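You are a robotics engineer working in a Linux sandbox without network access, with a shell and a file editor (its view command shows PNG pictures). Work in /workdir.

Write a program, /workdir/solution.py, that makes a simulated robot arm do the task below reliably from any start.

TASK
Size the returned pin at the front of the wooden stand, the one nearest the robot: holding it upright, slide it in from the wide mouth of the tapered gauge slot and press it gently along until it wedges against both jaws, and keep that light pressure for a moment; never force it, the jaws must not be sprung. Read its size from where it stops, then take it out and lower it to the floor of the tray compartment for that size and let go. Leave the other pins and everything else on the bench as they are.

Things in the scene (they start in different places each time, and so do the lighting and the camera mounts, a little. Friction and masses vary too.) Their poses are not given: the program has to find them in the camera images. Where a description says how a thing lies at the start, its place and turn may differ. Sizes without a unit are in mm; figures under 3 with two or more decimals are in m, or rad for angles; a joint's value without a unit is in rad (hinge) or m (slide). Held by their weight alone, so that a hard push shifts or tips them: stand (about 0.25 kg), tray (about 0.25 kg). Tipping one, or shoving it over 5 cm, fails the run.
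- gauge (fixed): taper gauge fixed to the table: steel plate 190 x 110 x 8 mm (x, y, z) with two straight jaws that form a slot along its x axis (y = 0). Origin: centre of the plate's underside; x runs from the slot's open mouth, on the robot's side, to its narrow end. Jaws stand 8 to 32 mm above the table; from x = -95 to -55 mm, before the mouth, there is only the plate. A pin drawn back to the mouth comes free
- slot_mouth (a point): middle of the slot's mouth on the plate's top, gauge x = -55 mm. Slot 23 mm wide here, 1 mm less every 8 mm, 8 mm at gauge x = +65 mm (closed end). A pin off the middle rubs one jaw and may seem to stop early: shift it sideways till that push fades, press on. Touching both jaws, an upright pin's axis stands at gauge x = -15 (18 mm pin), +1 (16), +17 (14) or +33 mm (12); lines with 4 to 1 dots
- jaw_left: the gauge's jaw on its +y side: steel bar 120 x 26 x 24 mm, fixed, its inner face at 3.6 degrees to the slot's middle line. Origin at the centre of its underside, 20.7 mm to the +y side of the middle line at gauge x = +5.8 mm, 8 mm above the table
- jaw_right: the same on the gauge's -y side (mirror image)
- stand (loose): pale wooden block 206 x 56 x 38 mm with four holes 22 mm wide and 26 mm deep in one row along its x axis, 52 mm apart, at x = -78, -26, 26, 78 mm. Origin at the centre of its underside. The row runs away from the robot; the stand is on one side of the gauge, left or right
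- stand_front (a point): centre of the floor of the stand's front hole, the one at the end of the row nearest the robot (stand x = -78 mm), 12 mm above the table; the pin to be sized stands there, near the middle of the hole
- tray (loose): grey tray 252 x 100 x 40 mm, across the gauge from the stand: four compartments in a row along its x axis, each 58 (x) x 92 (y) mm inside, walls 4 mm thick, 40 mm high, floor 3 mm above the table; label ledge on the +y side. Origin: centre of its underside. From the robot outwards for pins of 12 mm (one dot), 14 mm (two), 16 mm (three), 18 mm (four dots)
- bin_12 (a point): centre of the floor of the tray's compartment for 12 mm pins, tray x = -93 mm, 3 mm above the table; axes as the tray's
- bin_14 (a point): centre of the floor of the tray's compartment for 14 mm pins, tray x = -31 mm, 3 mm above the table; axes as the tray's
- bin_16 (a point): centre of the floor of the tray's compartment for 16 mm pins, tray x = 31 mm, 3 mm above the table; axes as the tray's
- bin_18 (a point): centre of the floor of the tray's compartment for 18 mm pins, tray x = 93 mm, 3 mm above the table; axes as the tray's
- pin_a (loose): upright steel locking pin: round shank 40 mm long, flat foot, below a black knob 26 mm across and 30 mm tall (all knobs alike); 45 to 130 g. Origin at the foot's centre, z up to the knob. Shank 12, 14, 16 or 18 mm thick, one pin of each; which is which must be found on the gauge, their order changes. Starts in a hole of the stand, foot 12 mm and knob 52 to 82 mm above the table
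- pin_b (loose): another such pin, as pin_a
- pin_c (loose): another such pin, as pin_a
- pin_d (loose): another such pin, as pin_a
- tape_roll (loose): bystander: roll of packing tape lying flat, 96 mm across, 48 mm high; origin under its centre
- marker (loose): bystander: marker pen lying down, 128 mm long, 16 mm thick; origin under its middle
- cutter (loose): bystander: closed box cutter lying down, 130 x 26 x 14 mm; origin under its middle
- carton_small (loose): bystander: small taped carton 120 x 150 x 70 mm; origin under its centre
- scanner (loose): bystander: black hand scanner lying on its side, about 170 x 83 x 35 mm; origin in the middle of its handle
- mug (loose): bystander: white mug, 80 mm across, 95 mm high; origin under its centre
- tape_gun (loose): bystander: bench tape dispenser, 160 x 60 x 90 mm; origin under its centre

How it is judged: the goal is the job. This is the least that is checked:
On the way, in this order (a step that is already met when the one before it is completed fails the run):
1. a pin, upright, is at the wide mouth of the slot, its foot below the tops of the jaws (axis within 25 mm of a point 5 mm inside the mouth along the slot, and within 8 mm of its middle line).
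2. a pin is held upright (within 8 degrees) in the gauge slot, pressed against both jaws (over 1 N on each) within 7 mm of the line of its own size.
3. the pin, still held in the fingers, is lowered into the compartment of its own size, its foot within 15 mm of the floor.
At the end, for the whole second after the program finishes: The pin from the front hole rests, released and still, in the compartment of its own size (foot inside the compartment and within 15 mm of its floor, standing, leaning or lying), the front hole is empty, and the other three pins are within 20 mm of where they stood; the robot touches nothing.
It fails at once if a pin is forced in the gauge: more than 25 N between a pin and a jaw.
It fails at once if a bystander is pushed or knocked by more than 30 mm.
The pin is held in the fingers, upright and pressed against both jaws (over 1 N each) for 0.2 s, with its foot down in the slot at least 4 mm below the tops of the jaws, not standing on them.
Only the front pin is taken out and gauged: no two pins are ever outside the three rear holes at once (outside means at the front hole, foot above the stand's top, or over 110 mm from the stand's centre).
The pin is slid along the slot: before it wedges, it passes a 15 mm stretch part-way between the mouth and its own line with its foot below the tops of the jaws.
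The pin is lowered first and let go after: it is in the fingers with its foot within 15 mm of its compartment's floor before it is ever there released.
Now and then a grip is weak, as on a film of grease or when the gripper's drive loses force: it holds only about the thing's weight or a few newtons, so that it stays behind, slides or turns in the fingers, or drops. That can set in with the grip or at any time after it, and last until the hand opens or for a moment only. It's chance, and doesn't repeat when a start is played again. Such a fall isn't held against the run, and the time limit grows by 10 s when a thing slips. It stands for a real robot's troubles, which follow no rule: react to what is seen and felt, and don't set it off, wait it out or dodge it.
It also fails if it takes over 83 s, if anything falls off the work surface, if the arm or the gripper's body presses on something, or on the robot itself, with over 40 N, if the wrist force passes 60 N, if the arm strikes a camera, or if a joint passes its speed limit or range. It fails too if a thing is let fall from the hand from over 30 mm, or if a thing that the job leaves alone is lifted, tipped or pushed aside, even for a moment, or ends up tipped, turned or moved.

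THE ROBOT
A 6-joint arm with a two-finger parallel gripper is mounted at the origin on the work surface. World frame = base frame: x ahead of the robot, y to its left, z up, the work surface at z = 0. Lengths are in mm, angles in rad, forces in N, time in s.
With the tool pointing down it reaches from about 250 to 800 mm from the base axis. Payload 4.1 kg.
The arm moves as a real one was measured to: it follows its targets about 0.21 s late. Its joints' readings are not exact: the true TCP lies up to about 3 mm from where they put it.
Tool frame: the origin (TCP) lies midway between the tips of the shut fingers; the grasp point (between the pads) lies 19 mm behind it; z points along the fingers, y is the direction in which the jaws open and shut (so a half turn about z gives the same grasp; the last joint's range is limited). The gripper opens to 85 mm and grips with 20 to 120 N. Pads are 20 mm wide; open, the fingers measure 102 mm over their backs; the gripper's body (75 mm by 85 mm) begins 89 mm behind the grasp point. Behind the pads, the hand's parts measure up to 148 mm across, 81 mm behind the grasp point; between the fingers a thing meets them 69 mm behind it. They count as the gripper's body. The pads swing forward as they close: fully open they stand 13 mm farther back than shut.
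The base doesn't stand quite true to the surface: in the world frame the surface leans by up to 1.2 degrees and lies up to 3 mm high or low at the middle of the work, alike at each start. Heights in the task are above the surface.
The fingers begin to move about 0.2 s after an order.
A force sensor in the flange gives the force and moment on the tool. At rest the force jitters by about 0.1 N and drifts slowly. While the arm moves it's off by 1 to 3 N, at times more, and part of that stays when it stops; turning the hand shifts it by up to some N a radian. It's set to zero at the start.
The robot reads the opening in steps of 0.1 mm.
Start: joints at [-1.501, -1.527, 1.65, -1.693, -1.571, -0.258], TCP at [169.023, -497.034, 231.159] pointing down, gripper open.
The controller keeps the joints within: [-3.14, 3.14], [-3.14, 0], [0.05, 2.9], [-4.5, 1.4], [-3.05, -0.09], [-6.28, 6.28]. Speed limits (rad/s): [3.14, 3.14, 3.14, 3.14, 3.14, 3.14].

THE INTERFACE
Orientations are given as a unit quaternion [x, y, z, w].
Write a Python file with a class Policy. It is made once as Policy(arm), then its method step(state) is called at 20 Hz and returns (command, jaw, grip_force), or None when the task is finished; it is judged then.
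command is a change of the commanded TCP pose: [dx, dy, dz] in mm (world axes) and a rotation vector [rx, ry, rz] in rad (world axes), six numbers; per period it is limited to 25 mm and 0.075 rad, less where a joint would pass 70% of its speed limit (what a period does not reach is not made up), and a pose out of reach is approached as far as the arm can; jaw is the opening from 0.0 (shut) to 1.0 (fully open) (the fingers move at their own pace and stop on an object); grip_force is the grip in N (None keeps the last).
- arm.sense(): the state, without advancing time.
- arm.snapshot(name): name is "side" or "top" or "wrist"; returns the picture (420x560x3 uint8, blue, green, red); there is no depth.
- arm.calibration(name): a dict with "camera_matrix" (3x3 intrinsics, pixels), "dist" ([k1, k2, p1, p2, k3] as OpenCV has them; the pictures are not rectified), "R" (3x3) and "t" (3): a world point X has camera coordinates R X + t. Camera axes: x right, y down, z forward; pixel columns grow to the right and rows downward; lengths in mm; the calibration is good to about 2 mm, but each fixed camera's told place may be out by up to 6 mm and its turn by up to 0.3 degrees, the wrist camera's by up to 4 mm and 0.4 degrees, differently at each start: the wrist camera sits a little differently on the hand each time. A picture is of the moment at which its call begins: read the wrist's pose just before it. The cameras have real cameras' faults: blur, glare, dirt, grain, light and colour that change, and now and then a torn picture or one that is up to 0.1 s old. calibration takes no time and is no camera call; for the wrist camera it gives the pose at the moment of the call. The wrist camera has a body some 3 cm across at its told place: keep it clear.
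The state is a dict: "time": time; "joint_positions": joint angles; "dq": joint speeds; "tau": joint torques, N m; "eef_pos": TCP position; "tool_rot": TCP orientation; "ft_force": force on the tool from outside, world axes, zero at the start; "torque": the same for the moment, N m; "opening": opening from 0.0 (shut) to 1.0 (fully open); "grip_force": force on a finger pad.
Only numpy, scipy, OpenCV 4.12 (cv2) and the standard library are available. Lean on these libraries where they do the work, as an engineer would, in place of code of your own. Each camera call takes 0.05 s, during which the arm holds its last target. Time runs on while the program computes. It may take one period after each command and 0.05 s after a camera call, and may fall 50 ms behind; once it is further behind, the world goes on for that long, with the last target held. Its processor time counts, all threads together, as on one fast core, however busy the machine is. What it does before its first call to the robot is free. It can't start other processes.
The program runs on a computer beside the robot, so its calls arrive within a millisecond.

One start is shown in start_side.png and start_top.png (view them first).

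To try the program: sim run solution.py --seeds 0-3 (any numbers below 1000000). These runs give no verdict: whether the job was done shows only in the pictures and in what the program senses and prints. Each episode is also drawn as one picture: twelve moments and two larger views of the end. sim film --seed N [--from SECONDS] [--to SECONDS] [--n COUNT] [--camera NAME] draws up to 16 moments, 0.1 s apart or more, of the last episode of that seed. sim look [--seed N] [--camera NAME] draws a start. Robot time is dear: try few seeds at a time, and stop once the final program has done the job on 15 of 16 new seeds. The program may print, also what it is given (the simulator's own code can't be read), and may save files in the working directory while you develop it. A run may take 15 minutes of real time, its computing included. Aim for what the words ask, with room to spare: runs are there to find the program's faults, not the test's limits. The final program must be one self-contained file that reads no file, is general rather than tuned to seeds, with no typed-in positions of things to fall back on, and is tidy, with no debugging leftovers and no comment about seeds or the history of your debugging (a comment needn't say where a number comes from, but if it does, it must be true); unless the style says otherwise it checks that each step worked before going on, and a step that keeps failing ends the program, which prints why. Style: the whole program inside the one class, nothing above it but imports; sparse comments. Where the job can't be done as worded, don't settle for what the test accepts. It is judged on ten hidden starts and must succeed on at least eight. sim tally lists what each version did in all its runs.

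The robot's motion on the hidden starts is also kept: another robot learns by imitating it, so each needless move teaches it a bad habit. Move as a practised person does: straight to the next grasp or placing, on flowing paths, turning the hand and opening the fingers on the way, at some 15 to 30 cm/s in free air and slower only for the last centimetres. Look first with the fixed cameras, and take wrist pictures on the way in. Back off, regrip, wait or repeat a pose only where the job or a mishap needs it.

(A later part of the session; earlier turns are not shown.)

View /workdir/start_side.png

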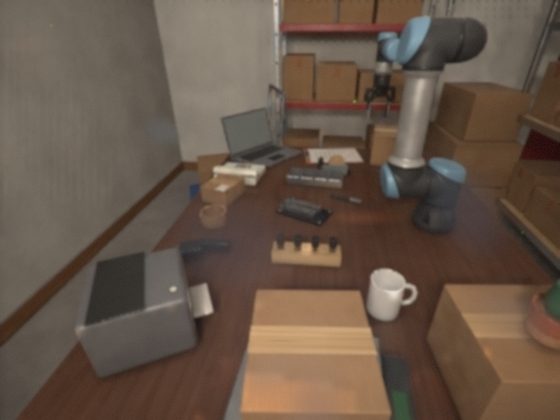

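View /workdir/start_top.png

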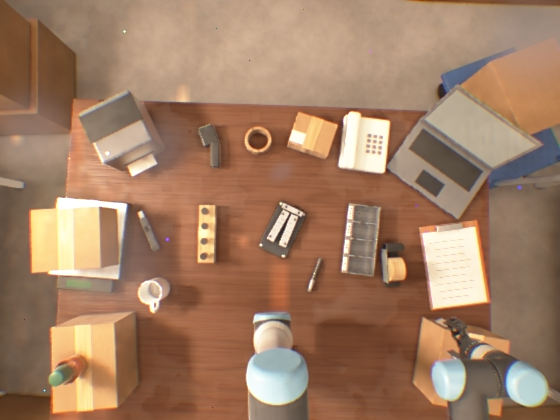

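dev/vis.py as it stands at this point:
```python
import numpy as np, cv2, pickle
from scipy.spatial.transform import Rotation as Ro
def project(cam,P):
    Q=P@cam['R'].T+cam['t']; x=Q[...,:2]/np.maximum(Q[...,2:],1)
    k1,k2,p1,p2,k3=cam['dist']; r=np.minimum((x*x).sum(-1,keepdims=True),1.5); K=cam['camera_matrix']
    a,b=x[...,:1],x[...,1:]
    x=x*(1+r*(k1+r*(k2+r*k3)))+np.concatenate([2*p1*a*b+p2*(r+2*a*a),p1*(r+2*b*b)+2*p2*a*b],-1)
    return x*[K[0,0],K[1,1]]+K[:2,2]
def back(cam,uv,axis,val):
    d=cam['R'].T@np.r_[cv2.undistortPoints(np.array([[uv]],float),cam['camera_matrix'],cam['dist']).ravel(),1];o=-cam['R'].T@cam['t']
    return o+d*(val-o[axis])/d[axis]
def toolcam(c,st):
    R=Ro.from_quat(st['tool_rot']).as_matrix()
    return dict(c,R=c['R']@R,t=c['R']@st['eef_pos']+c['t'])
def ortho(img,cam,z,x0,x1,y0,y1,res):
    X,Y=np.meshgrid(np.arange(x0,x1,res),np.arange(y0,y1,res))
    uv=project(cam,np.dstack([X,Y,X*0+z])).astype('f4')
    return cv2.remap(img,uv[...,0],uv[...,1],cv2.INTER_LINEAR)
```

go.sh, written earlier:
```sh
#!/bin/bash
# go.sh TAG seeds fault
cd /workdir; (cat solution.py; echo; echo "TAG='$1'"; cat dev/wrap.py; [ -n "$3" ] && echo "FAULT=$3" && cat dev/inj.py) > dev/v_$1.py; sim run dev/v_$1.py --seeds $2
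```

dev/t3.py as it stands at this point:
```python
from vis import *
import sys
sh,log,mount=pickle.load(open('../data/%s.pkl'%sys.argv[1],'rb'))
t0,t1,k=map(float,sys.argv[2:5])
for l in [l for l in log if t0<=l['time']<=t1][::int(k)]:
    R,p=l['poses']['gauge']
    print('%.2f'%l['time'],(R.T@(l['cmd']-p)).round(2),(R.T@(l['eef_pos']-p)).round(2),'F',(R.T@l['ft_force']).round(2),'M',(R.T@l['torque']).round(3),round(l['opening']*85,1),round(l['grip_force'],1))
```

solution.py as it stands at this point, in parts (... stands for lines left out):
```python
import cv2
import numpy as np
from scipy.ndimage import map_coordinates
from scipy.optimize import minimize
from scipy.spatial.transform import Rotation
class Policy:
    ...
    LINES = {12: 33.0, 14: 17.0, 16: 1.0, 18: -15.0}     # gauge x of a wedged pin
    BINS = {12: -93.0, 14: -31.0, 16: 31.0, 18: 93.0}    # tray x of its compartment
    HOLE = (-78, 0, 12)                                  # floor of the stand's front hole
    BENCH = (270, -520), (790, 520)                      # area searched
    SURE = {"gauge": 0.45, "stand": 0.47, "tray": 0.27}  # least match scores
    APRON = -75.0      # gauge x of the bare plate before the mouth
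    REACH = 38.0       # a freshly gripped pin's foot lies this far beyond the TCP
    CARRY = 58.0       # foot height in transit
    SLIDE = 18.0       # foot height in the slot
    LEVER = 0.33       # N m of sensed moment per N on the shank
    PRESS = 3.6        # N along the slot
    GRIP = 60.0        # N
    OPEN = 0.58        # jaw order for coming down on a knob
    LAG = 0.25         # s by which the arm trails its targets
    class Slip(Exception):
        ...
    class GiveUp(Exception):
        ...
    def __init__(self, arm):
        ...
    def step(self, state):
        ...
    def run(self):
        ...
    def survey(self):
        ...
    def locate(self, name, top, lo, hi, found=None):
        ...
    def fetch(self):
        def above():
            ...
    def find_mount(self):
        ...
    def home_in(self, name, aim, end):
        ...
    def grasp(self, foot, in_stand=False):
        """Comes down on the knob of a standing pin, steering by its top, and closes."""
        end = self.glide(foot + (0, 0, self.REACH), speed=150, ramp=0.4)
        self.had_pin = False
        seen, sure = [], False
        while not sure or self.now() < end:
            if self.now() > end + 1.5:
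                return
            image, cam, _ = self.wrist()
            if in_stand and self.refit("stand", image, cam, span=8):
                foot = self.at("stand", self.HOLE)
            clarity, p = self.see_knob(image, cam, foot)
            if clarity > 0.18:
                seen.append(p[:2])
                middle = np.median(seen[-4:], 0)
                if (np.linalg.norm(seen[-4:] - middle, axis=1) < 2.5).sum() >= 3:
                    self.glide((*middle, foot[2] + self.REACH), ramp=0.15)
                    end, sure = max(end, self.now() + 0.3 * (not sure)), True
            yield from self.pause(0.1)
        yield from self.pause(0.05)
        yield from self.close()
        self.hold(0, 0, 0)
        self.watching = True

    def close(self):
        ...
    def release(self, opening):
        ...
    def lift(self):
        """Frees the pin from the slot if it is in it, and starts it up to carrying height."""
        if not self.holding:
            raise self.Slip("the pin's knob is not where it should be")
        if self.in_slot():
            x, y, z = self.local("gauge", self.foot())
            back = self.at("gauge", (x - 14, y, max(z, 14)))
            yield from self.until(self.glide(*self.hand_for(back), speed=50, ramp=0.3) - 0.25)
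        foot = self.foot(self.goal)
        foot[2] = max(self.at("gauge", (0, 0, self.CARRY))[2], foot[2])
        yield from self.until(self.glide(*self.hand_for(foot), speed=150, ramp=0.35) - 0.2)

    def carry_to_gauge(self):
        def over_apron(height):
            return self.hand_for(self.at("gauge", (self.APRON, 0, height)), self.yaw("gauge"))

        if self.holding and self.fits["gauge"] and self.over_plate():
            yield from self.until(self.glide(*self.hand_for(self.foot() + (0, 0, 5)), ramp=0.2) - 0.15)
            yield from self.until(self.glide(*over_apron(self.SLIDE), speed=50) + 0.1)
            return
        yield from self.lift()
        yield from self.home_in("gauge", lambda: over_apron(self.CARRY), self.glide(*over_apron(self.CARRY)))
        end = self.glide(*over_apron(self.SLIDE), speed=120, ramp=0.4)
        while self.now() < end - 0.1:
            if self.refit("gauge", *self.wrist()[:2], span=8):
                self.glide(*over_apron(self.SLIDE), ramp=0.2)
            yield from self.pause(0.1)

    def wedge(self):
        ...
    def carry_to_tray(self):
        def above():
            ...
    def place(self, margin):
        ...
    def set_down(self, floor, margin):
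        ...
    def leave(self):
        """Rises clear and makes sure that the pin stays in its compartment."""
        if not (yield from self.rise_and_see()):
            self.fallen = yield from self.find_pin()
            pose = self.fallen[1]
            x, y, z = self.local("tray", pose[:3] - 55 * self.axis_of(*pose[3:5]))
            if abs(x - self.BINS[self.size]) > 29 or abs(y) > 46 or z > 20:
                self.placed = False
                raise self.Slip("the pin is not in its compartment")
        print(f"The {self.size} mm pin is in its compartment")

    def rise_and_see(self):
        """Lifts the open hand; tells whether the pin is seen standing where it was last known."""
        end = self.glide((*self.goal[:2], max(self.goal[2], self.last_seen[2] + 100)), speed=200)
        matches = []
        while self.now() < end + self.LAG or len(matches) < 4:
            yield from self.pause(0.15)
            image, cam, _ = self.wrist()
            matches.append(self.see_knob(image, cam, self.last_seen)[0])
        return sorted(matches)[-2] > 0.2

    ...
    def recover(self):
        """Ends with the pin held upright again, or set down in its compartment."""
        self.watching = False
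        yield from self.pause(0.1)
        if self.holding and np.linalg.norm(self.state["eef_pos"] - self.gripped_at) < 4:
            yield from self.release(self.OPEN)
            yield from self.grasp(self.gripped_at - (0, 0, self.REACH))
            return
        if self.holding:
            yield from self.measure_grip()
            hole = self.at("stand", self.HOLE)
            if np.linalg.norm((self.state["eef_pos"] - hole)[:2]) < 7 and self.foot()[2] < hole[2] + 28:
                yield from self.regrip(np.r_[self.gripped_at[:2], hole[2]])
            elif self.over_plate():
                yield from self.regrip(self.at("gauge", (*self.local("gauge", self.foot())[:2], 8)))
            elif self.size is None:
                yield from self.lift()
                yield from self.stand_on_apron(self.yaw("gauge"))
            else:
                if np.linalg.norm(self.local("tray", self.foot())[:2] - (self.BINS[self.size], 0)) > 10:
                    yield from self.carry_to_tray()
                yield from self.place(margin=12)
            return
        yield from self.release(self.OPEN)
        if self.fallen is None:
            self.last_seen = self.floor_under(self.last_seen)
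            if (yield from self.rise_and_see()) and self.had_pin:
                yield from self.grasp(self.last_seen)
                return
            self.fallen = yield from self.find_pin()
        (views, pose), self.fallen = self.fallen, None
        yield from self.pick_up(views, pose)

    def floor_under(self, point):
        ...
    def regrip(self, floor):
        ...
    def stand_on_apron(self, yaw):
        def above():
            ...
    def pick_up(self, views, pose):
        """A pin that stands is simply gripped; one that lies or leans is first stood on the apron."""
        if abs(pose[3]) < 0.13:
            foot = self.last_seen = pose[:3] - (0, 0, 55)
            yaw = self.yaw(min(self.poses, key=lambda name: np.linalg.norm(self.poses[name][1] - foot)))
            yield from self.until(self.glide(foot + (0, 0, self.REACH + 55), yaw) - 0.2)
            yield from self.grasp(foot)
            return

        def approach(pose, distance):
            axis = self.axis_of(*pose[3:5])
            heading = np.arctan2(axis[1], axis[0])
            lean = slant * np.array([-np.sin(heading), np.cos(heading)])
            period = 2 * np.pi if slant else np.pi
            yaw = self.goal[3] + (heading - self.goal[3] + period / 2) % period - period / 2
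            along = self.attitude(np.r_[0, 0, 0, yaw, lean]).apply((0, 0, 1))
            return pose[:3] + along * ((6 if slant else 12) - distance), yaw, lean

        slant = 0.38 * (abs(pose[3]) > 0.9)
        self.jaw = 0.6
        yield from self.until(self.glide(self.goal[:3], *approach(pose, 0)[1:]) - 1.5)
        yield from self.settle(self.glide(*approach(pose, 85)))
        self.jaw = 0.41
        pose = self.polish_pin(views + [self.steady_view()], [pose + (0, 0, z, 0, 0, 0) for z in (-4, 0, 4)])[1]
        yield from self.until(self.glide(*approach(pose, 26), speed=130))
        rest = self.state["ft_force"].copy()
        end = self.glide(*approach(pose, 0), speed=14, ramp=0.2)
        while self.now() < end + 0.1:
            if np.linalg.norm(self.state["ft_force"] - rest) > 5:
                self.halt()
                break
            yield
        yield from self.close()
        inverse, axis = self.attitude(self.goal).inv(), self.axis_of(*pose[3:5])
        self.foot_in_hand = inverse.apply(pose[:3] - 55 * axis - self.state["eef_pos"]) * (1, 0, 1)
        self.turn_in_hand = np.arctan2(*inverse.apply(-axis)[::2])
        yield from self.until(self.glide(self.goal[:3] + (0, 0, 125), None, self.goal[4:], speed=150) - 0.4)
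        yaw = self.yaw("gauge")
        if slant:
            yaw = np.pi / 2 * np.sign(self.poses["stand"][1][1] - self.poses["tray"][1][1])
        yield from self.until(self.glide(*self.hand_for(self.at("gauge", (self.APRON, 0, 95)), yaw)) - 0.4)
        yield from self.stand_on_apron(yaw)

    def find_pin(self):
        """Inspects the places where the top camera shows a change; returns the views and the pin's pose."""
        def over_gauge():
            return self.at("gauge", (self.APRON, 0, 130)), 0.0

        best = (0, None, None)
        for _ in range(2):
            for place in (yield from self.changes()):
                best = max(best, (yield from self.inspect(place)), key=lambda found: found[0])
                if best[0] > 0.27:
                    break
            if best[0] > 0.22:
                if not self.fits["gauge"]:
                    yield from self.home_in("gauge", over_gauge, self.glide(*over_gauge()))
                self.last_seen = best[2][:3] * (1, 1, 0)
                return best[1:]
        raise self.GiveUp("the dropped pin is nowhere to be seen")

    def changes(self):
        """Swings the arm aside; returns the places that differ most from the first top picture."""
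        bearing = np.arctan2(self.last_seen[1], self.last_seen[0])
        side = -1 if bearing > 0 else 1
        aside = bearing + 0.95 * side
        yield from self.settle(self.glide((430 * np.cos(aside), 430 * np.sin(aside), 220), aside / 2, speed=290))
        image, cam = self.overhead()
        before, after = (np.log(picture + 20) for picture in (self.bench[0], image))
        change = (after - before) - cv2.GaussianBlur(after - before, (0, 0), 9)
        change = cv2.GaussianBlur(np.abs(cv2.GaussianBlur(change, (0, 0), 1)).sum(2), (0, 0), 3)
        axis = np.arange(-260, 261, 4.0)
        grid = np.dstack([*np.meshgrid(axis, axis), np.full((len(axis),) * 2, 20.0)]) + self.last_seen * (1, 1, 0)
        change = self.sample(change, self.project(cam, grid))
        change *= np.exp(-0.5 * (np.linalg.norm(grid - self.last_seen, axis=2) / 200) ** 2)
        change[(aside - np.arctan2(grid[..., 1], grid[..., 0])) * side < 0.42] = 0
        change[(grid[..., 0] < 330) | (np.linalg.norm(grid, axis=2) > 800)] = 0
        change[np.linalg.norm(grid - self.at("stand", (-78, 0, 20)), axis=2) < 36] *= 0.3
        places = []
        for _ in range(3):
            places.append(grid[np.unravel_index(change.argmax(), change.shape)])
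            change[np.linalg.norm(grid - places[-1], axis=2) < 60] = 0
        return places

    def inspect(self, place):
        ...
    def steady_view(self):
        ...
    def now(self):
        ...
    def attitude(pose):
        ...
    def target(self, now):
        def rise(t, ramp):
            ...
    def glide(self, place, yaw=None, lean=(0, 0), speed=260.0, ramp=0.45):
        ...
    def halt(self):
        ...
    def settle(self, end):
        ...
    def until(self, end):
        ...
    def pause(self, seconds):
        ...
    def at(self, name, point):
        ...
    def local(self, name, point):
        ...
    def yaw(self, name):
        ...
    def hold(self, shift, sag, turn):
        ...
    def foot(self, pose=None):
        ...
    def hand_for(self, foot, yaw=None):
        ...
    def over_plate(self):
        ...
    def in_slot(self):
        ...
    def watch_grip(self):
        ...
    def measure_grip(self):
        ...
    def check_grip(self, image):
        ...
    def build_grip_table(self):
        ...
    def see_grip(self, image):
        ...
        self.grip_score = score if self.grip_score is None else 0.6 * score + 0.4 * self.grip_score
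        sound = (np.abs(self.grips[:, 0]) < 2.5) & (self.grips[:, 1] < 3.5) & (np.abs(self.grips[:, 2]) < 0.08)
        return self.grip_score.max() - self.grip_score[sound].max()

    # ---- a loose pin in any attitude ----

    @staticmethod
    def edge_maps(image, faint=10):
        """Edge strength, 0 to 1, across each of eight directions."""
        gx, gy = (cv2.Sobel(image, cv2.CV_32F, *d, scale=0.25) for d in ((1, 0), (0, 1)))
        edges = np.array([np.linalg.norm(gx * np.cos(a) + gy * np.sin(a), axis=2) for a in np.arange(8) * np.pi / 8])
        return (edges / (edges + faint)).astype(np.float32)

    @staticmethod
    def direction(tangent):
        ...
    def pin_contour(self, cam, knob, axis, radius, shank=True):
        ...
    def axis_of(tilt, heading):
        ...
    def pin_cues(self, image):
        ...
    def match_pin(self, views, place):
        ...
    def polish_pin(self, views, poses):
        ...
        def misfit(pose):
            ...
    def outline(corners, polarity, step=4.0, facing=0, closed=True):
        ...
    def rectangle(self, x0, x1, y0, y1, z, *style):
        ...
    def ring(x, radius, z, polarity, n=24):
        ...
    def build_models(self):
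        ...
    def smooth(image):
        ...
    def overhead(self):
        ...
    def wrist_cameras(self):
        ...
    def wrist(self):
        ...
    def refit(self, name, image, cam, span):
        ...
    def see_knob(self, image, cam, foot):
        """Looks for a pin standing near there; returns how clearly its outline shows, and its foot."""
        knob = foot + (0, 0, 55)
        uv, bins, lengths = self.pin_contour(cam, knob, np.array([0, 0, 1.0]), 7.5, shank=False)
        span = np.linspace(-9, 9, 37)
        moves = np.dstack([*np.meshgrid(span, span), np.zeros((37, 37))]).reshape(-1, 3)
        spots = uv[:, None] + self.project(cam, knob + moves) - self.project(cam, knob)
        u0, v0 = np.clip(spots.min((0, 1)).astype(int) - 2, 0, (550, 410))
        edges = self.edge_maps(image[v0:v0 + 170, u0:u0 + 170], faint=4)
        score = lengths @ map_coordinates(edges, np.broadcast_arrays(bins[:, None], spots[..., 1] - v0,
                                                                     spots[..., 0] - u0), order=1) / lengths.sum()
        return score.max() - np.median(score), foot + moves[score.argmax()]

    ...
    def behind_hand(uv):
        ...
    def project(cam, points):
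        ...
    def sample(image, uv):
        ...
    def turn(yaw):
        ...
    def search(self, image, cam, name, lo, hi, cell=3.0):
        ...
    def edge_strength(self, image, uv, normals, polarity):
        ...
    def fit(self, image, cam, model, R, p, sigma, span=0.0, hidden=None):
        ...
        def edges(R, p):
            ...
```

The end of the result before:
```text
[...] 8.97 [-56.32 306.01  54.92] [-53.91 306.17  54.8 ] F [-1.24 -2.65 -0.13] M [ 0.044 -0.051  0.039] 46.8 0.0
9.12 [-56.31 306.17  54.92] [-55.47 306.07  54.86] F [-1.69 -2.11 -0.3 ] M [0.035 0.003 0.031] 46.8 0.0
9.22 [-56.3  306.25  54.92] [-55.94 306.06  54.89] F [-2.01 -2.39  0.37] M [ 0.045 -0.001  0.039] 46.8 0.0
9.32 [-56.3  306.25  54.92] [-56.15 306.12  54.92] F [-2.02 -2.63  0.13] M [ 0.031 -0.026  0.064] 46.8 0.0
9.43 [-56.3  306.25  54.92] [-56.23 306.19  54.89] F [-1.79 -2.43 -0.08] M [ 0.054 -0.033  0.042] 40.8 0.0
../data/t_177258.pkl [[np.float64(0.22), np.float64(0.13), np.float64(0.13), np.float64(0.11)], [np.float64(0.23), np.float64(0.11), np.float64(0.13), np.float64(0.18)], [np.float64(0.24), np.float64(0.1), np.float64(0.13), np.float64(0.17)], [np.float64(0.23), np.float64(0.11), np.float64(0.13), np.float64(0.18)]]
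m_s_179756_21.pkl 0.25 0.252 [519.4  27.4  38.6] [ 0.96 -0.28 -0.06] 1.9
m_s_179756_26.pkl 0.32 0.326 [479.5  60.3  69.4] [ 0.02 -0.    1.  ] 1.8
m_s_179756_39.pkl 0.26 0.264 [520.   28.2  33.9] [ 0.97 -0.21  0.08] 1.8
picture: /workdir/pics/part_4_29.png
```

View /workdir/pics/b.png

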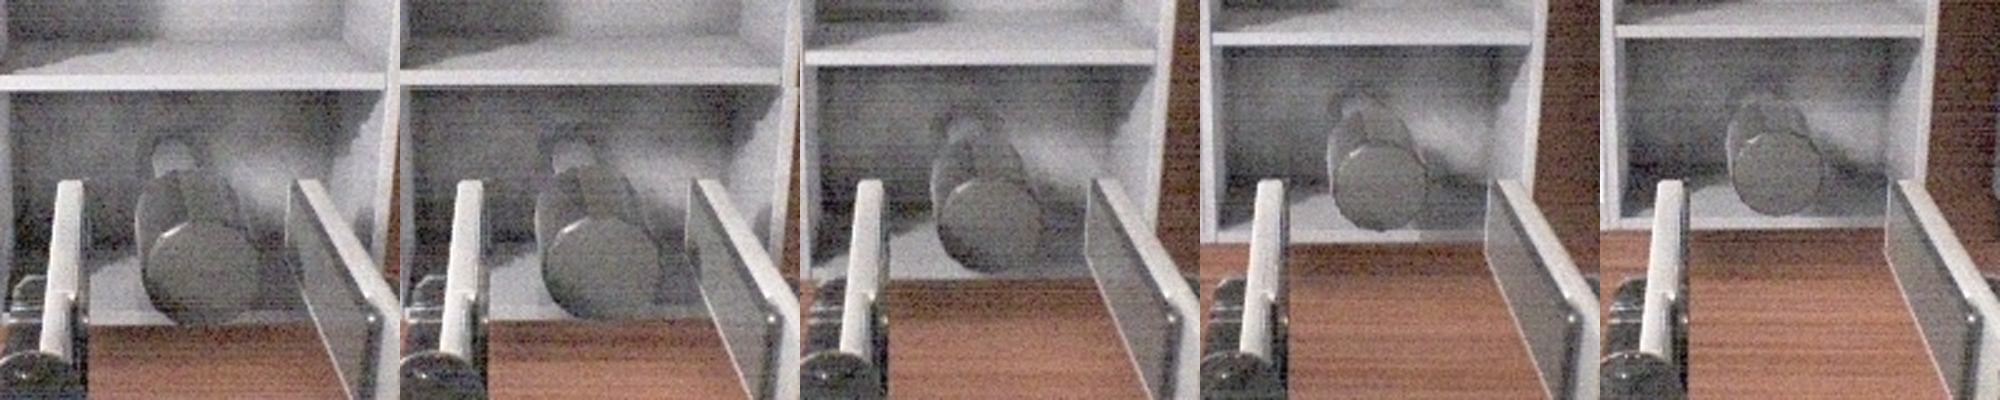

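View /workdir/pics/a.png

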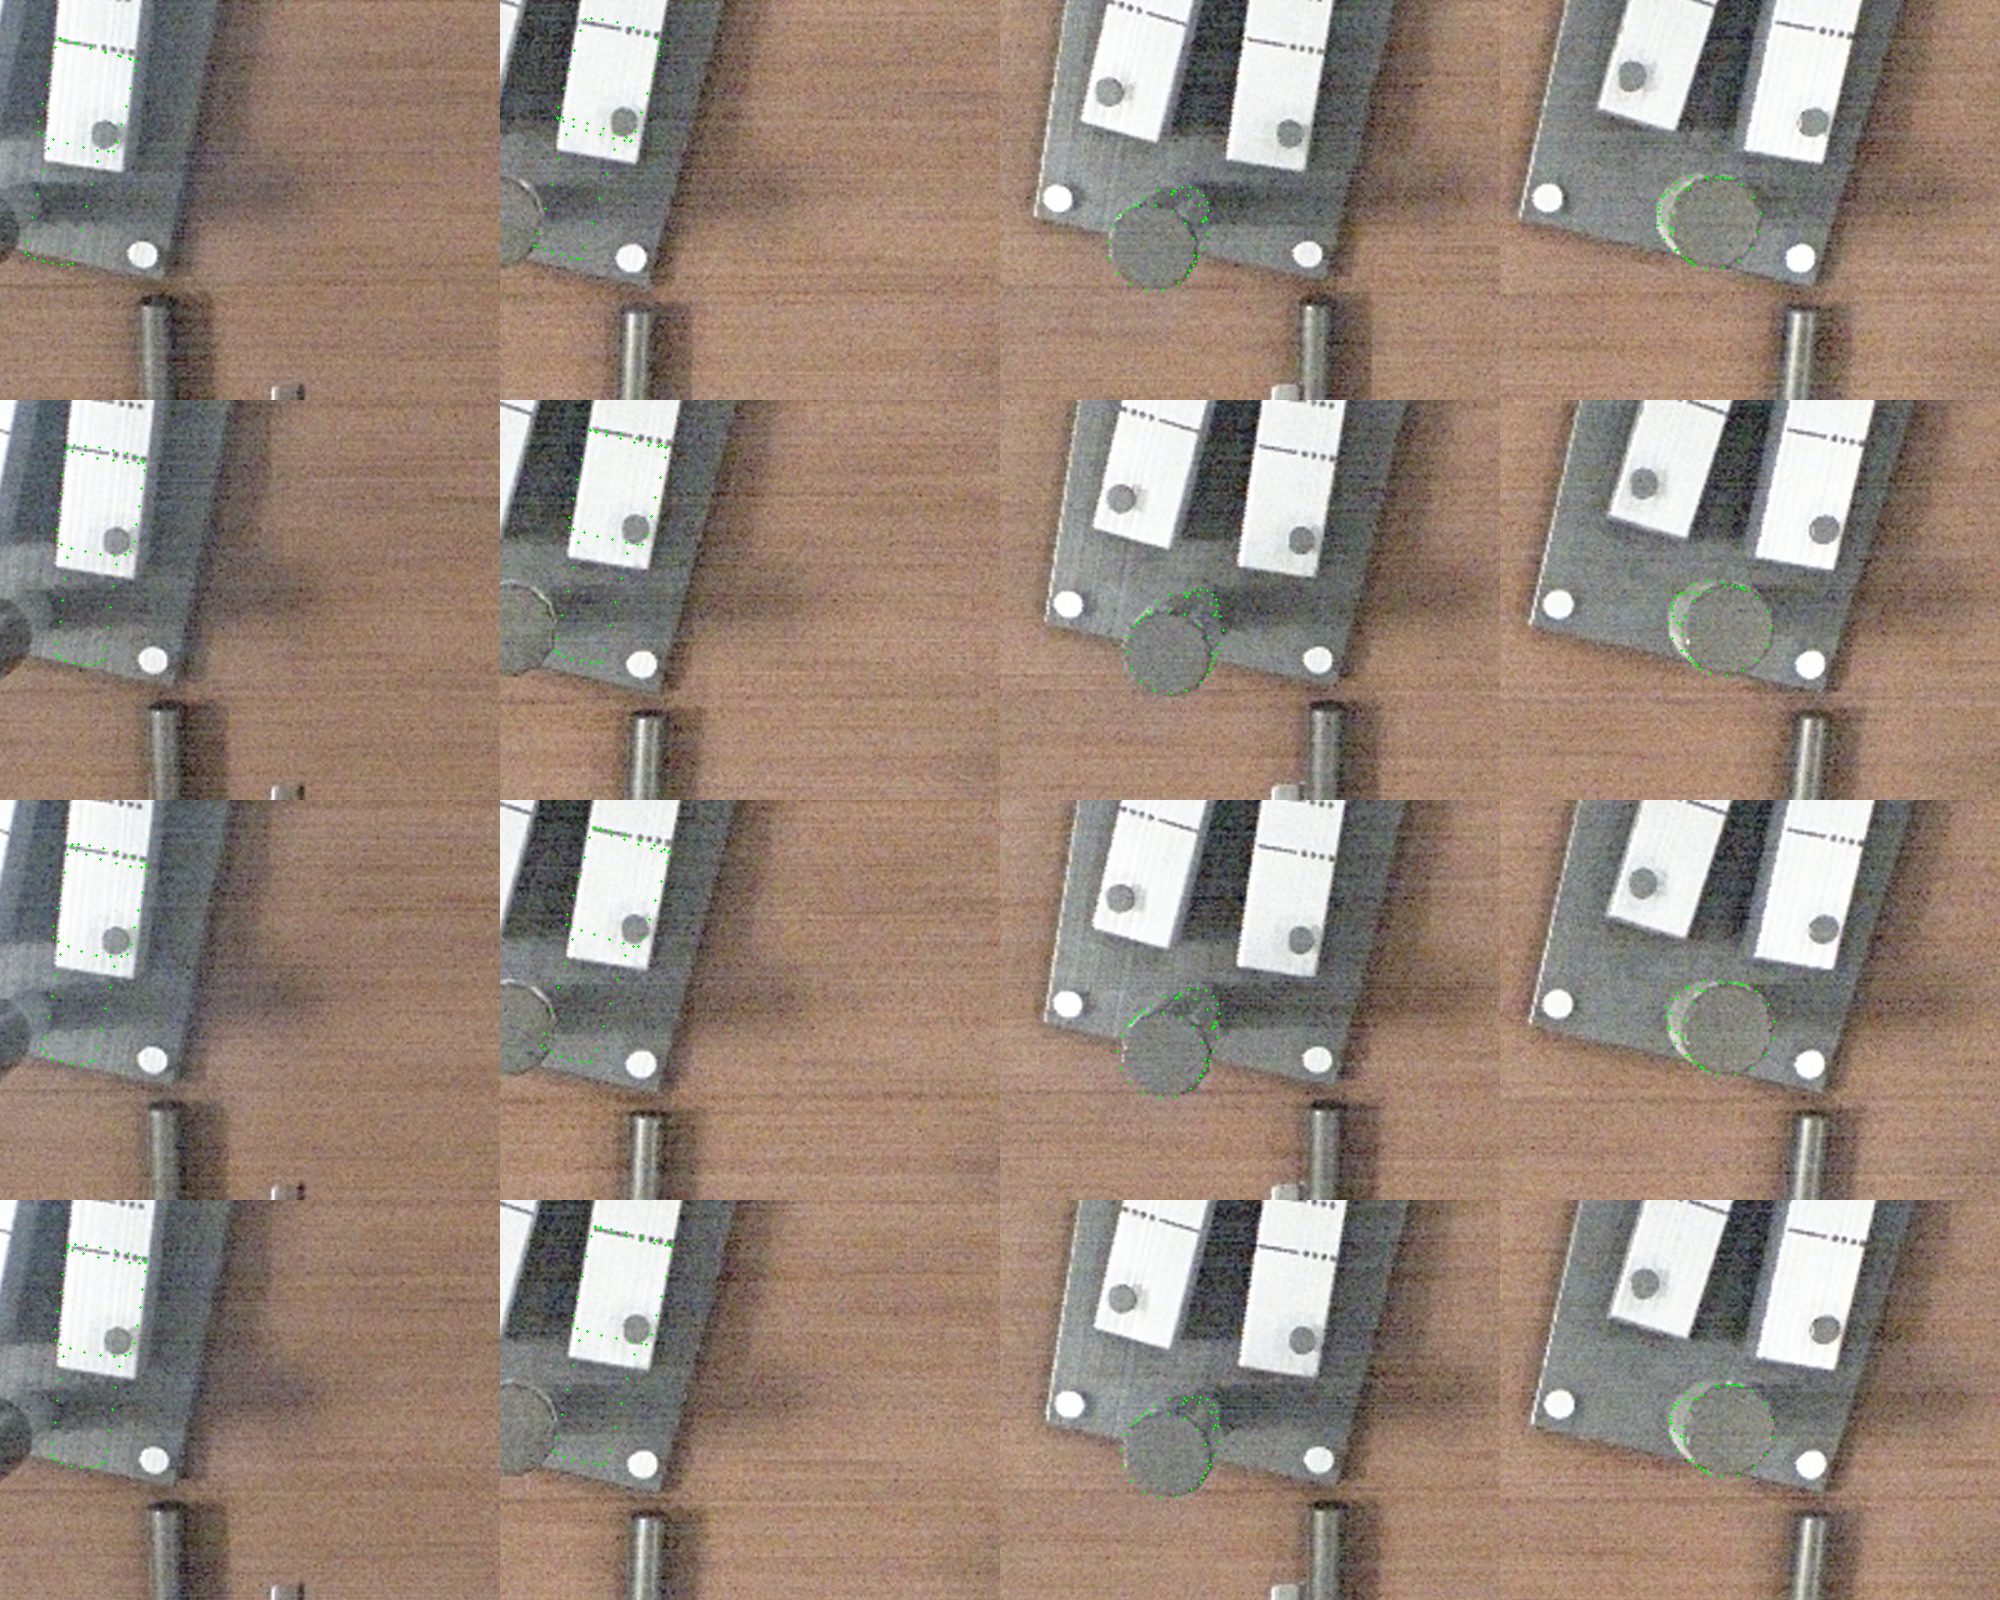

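```bash
cd /workdir/dev; cat > t13.py <<'E'
from vis import *
import sys,glob,time; sys.path.insert(0,'..')
from solution import Policy
from scipy.ndimage import map_coordinates
P=Policy(None)
def grid(image,cam,foot,k,sg):
    knob=foot+(0,0,55);uv,bins,lengths=P.pin_contour(cam,knob,np.array([0,0,1.]),7.5,shank=False)
    span=np.linspace(-9,9,37);moves=np.dstack([*np.meshgrid(span,span),np.zeros((37,37))]).reshape(-1,3)
    spots=uv[:,None]+P.project(cam,knob+moves)-P.project(cam,knob);u0,v0=np.clip(spots.min((0,1)).astype(int)-2,0,(550,410))
    crop=image[v0:v0+130,u0:u0+130]
    if sg: crop=cv2.GaussianBlur(crop,(0,0),sg)
    raw=P.edge_maps(crop,1e4)*1e4;n=np.percentile(raw,25);f=4 if not k else k*n
    e=raw/(raw+f)
    sc=lengths@map_coordinates(e,np.broadcast_arrays(bins[:,None],spots[...,1]-v0,spots[...,0]-u0),order=1)/lengths.sum()
    return sc,n
cases=[]
for f in sorted(glob.glob('../data/[rt]_*.pkl')):
    sh,log,m=pickle.load(open(f,'rb'))
    def views(a): 
        o=[]
        for s in a:
            c=dict(s[2]);c['t']=c['t']+c['R']@Ro.from_quat(s[1]['tool_rot']).apply(m);o.append((P.smooth(cv2.imdecode(s[3],1)),c))
        return o
    g=[l for l in log if l['grip_force']>30];w=[s for s in sh if s[0]=='wrist']
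    cases.append((f[8:]+' stand',views([s for s in w if s[1]['time']<g[0]['time']][-4:]),g[0]['eef_pos']-(0,0,38)))
    T=log[-1]['poses']['tray']
    cases.append((f[8:]+' tray',views([s for s in w if s[1]['time']>g[-1]['time']][:5]),np.r_[g[-1]['eef_pos'][:2],T[1][2]+3]))
for f in ['m_s_179756_26']:
    cams,sh,place,po,r=pickle.load(open('../data/%s.pkl'%f,'rb'))
    cases.append((f,[(P.smooth(cv2.imdecode(s[3],1)),cams[i//3]) for i,s in enumerate(sh)],np.r_[r[1][:2],po['gauge'][1][2]+9]))
for k,sg in ((0,0),(4,0),(4,.7)):
  print(k,sg)
  for n,v,foot in cases:
    o=[]
    for d in ((0,0,0),(0,30,0),(25,-25,0),(28,8,0),(-5,-32,0)):
        G=[grid(im,c,foot+d,k,sg) for im,c in v];S=np.mean([g[0] for g in G],0)
        z=lambda S:(S.max()-np.median(S))/S.std()
        o.append('%.2f z%.1f/Z%.1f'%(np.median([g[0].max()-np.median(g[0]) for g in G]),np.median([z(g[0]) for g in G]),z(S)))
    print('  %-20s n%.1f'%(n,G[0][1]),' | '.join(o))
E
python3 t13.py
```

```text
0 0
  r_177819.pkl stand   n1.3 0.26 z3.1/Z3.1 | 0.16 z2.8/Z2.7 | 0.14 z2.5/Z2.5 | 0.15 z2.6/Z2.5 | 0.12 z2.1/Z1.8
  r_177819.pkl tray    n2.0 0.30 z4.0/Z4.3 | 0.16 z2.5/Z2.3 | 0.10 z2.5/Z2.0 | 0.13 z3.0/Z3.2 | 0.13 z2.6/Z2.5
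  t_177258.pkl stand   n2.9 0.22 z3.4/Z3.6 | 0.11 z2.6/Z2.3 | 0.10 z2.5/Z2.6 | 0.12 z2.5/Z2.4 | 0.10 z2.6/Z2.5
  t_177258.pkl tray    n4.1 0.19 z4.1/Z4.3 | 0.12 z3.1/Z3.0 | 0.09 z2.6/Z3.1 | 0.09 z3.0/Z2.9 | 0.10 z2.8/Z3.1
  m_s_179756_26        n5.2 0.14 z3.8/Z4.6 | 0.08 z2.9/Z2.4 | 0.11 z2.5/Z2.3 | 0.09 z3.0/Z3.0 | 0.07 z2.7/Z3.0
4 0
  r_177819.pkl stand   n1.3 0.29 z3.3/Z3.3 | 0.16 z2.8/Z2.7 | 0.14 z2.6/Z2.5 | 0.16 z2.7/Z2.5 | 0.12 z2.1/Z1.8
  r_177819.pkl tray    n2.0 0.34 z4.4/Z4.6 | 0.16 z2.6/Z2.2 | 0.10 z2.4/Z2.0 | 0.13 z3.2/Z3.1 | 0.14 z2.8/Z2.5
  t_177258.pkl stand   n2.9 0.28 z3.8/Z4.0 | 0.12 z2.5/Z2.2 | 0.12 z2.8/Z2.6 | 0.16 z3.1/Z3.1 | 0.12 z2.9/Z2.8
  t_177258.pkl tray    n4.1 0.24 z4.4/Z4.7 | 0.14 z3.1/Z2.8 | 0.10 z2.8/Z3.2 | 0.11 z3.0/Z2.9 | 0.11 z3.2/Z3.3
  m_s_179756_26        n5.2 0.19 z4.3/Z5.1 | 0.10 z3.1/Z2.5 | 0.17 z3.1/Z3.0 | 0.12 z3.2/Z3.5 | 0.08 z2.9/Z3.2
4 0.7
  r_177819.pkl stand   n1.1 0.27 z3.2/Z3.2 | 0.16 z2.8/Z2.7 | 0.15 z2.5/Z2.4 | 0.14 z2.4/Z2.3 | 0.12 z2.2/Z1.9
  r_177819.pkl tray    n1.9 0.32 z4.1/Z4.3 | 0.16 z2.5/Z2.1 | 0.10 z2.3/Z2.1 | 0.13 z3.1/Z3.1 | 0.13 z2.7/Z2.3
  t_177258.pkl stand   n2.4 0.28 z3.5/Z3.7 | 0.13 z2.5/Z2.0 | 0.13 z2.7/Z2.4 | 0.16 z2.9/Z2.9 | 0.11 z2.6/Z2.7
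  t_177258.pkl tray    n3.5 0.24 z4.1/Z4.3 | 0.14 z2.9/Z2.7 | 0.10 z2.7/Z3.0 | 0.11 z2.8/Z2.7 | 0.11 z3.0/Z2.9
  m_s_179756_26        n4.3 0.20 z4.1/Z4.7 | 0.10 z3.0/Z2.3 | 0.18 z3.2/Z2.8 | 0.13 z3.1/Z3.3 | 0.09 z3.0/Z3.3
```

```bash
cd /workdir; python3 - <<'E'
s=open('solution.py').read()
def between(a,b,new):
    global s
    i=s.index(a);j=s.index(b,i);s=s[:i]+new+s[j:]
def rep(a,b):
    global s
    assert a in s,a
    s=s.replace(a,b)
rep('''    def edge_maps(image, faint=10):
        """Edge strength, 0 to 1, across each of eight directions."""''','''    def edge_maps(image, adapt=False):
        """Edge strength, 0 to 1, across each of eight directions; adapt scales it to the picture's grain."""''')
rep("        return (edges / (edges + faint)).astype(np.float32)","        faint = 4 * np.percentile(edges, 25) + 0.5 if adapt else 10\n        return (edges / (edges + faint)).astype(np.float32)")
rep("image[v0:v0 + 170, u0:u0 + 170], faint=4)","image[v0:v0 + 130, u0:u0 + 130], adapt=True)")
rep('''        self.had_pin = False
        seen, sure = [], False
        while not sure or self.now() < end:
            if self.now() > end + 1.5:
                return
''','''        seen, sure = [], False
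        while self.now() < end + 0.6 * (not sure):
''')
rep("if clarity > 0.18:","if clarity > 0.17:")
rep("sorted(matches)[-2] > 0.2","sorted(matches)[-2] > 0.19")
rep('''        if not self.holding:
            raise self.Slip("the pin's knob is not where it should be")
''','')
rep('if self.holding and self.fits["gauge"] and','if self.fits["gauge"] and')
rep("self.fallen = yield from self.find_pin()\n            pose","self.fallen = yield from self.find_pin(self.last_seen)\n            pose")
between("    def find_pin(self","    def changes(self",'''    def find_pin(self, likely=None):
        """Inspects a likely place, then those where the top camera shows a change; returns views and pose."""
        def over_gauge():
            return self.at("gauge", (self.APRON, 0, 130)), 0.0

        best = (0, None, None) if likely is None else (yield from self.inspect(likely))
        for _ in range(2):
            for place in () if best[0] > 0.28 else (yield from self.changes()):
                best = max(best, (yield from self.inspect(place)), key=lambda found: found[0])
                if best[0] > 0.28:
                    break
            if best[0] > 0.22:
                if not self.fits["gauge"]:
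                    yield from self.home_in("gauge", over_gauge, self.glide(*over_gauge()))
                self.last_seen = best[2][:3] * (1, 1, 0)
                return best[1:]
        raise self.GiveUp("the dropped pin is nowhere to be seen")

''')
rep('''            foot = self.last_seen = pose[:3] - (0, 0, 55)
''','''            foot = pose[:3] - (0, 0, 55)
            if abs(self.floor_under(foot)[2] - foot[2]) < 9:
                foot[2] = self.floor_under(foot)[2]
''')
open('solution.py','w').write(s)
E
sed -n '/def leave/,/def stand_on_apron/p' solution.py; dev/go.sh s 29 "('weak','grip',0.9,1.2,99)" >/tmp/o2 & dev/go.sh t 30 "('weak','grip',4.5,0.6,99)" > /tmp/o3 & dev/go.sh u 31 "('drop','size',2.3,0,1.5)" >/tmp/o1 & wait; cat /tmp/o[123]
```

```text
    def leave(self):
        """Rises clear and makes sure that the pin stays in its compartment."""
        if not (yield from self.rise_and_see()):
            self.fallen = yield from self.find_pin(self.last_seen)
            pose = self.fallen[1]
            x, y, z = self.local("tray", pose[:3] - 55 * self.axis_of(*pose[3:5]))
            if abs(x - self.BINS[self.size]) > 29 or abs(y) > 46 or z > 20:
                self.placed = False
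                raise self.Slip("the pin is not in its compartment")
        print(f"The {self.size} mm pin is in its compartment")

    def rise_and_see(self):
        """Lifts the open hand; tells whether the pin is seen standing where it was last known."""
        end = self.glide((*self.goal[:2], max(self.goal[2], self.last_seen[2] + 100)), speed=200)
        matches = []
        while self.now() < end + self.LAG or len(matches) < 4:
            yield from self.pause(0.15)
            image, cam, _ = self.wrist()
            matches.append(self.see_knob(image, cam, self.last_seen)[0])
        return sorted(matches)[-2] > 0.19

    # ---- after a weak grip ----

    def recover(self):
        """Ends with the pin held upright again, or set down in its compartment."""
        self.watching = False
        yield from self.pause(0.1)
        if self.holding and np.linalg.norm(self.state["eef_pos"] - self.gripped_at) < 4:
            yield from self.release(self.OPEN)
            yield from self.grasp(self.gripped_at - (0, 0, self.REACH))
            return
        if self.holding:
            yield from self.measure_grip()
            hole = self.at("stand", self.HOLE)
            if np.linalg.norm((self.state["eef_pos"] - hole)[:2]) < 7 and self.foot()[2] < hole[2] + 28:
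                yield from self.regrip(np.r_[self.gripped_at[:2], hole[2]])
            elif self.over_plate():
                yield from self.regrip(self.at("gauge", (*self.local("gauge", self.foot())[:2], 8)))
            elif self.size is None:
                yield from self.lift()
                yield from self.stand_on_apron(self.yaw("gauge"))
            else:
                if np.linalg.norm(self.local("tray", self.foot())[:2] - (self.BINS[self.size], 0)) > 10:
                    yield from self.carry_to_tray()
                yield from self.place(margin=12)
            return
        yield from self.release(self.OPEN)
        if self.fallen is None:
            self.last_seen = self.floor_under(self.last_seen)
            if (yield from self.rise_and_see()) and self.had_pin:
                yield from self.grasp(self.last_seen)
                return
            self.fallen = yield from self.find_pin()
        (views, pose), self.fallen = self.fallen, None
        yield from self.pick_up(views, pose)

    def floor_under(self, point):
        hole = self.at("stand", self.HOLE)
        if np.linalg.norm((point - hole)[:2]) < 40:
            return hole
        for name, length, width, height in (("gauge", 95, 55, 8), ("tray", 126, 50, 3)):
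            x, y, _ = self.local(name, point)
            if abs(x) < length and abs(y) < width:
                return self.at(name, (x, y, height))
        return np.r_[point[:2], self.poses["gauge"][1][2]]

    def regrip(self, floor):
        yield from self.until(self.glide(*self.hand_for(np.r_[floor[:2], self.foot()[2]]), speed=40))
        yield from self.set_down(floor, margin=12)
        yield from self.pause(0.2)
        may_stay_wedged = self.in_slot()
        yield from self.grasp(self.last_seen + (0, 0, 4 * may_stay_wedged))

    def stand_on_apron(self, yaw):
seed 31: ran (23.98 s, 0.23 s of it while the program computed)
  peaks (forces smoothed over 0.04 s; joint_speed as a share of its limit): {'wrist_N': 9.77, 'joint_speed': 0.2}
  printed:
    The pin wedged at gauge x = 3.1 mm: size 16 mm
     wedge 5.5s side max 1.3 end -0.1; push max 4.5 end 3.7
    Trouble at 13.8 s: the grip went weak
     grip 13.98 [ 1.  25.5  0. ] 0.1
     grip 14.08 [ 0.   -3.    0.26] 0.087
     grip 14.18 [ 0.   -3.    0.26] 0.099
    INJECT ends 15.0833
    Trouble at 15.4 s: the pin left the fingers
     touch 2.4
    The 16 mm pin is in its compartment
    log u_177238
seed 31 drawn, picture: /workdir/pics/film_35_31.png
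1 run
seed 29: ran (24.54 s, 0.24 s of it while the program computed)
  peaks (forces smoothed over 0.04 s; joint_speed as a share of its limit): {'wrist_N': 10.9, 'joint_speed': 0.24}
  printed:
    INJECT 4.1917
      inj 4.19 25.53 22.14 59.01
      inj 4.24 25.53 22.14 59.01
    Trouble at 4.4 s: the grip went weak
      inj 4.54 25.55 25.58 4.25
      inj 5.09 25.69 25.58 3.25
      inj 5.39 25.75 25.69 1.89
    INJECT ends 9.0917
     touch 2.8
    The pin wedged at gauge x = 0.9 mm: size 16 mm
     wedge 5.8s side max 1.2 end 0.1; push max 4.1 end 3.5
     touch -1.1
    The 16 mm pin is in its compartment
    log s_179756
seed 29 drawn, picture: /workdir/pics/film_37_29.png
1 run
seed 30: ran (30.57 s, 0.23 s of it while the program computed)
  peaks (forces smoothed over 0.04 s; joint_speed as a share of its limit): {'wrist_N': 12.05, 'joint_speed': 0.28}
  printed:
    INJECT 9.125
    Trouble at 9.4 s: the grip went weak
      inj 9.38 25.9 25.69 2.29
      inj 9.68 25.89 25.91 0.02
      inj 9.97 25.87 25.91 0.06
      inj 10.28 25.85 25.91 0.16
    INJECT ends 13.075
     touch -6.4
    The pin wedged at gauge x = 35.0 mm: size 12 mm
     wedge 7.6s side max 0.4 end -0.4; push max 5.4 end 4.2
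     touch 3.8
    The 12 mm pin is in its compartment
    log t_177258
seed 30 drawn, picture: /workdir/pics/film_36_30.png
1 run
```

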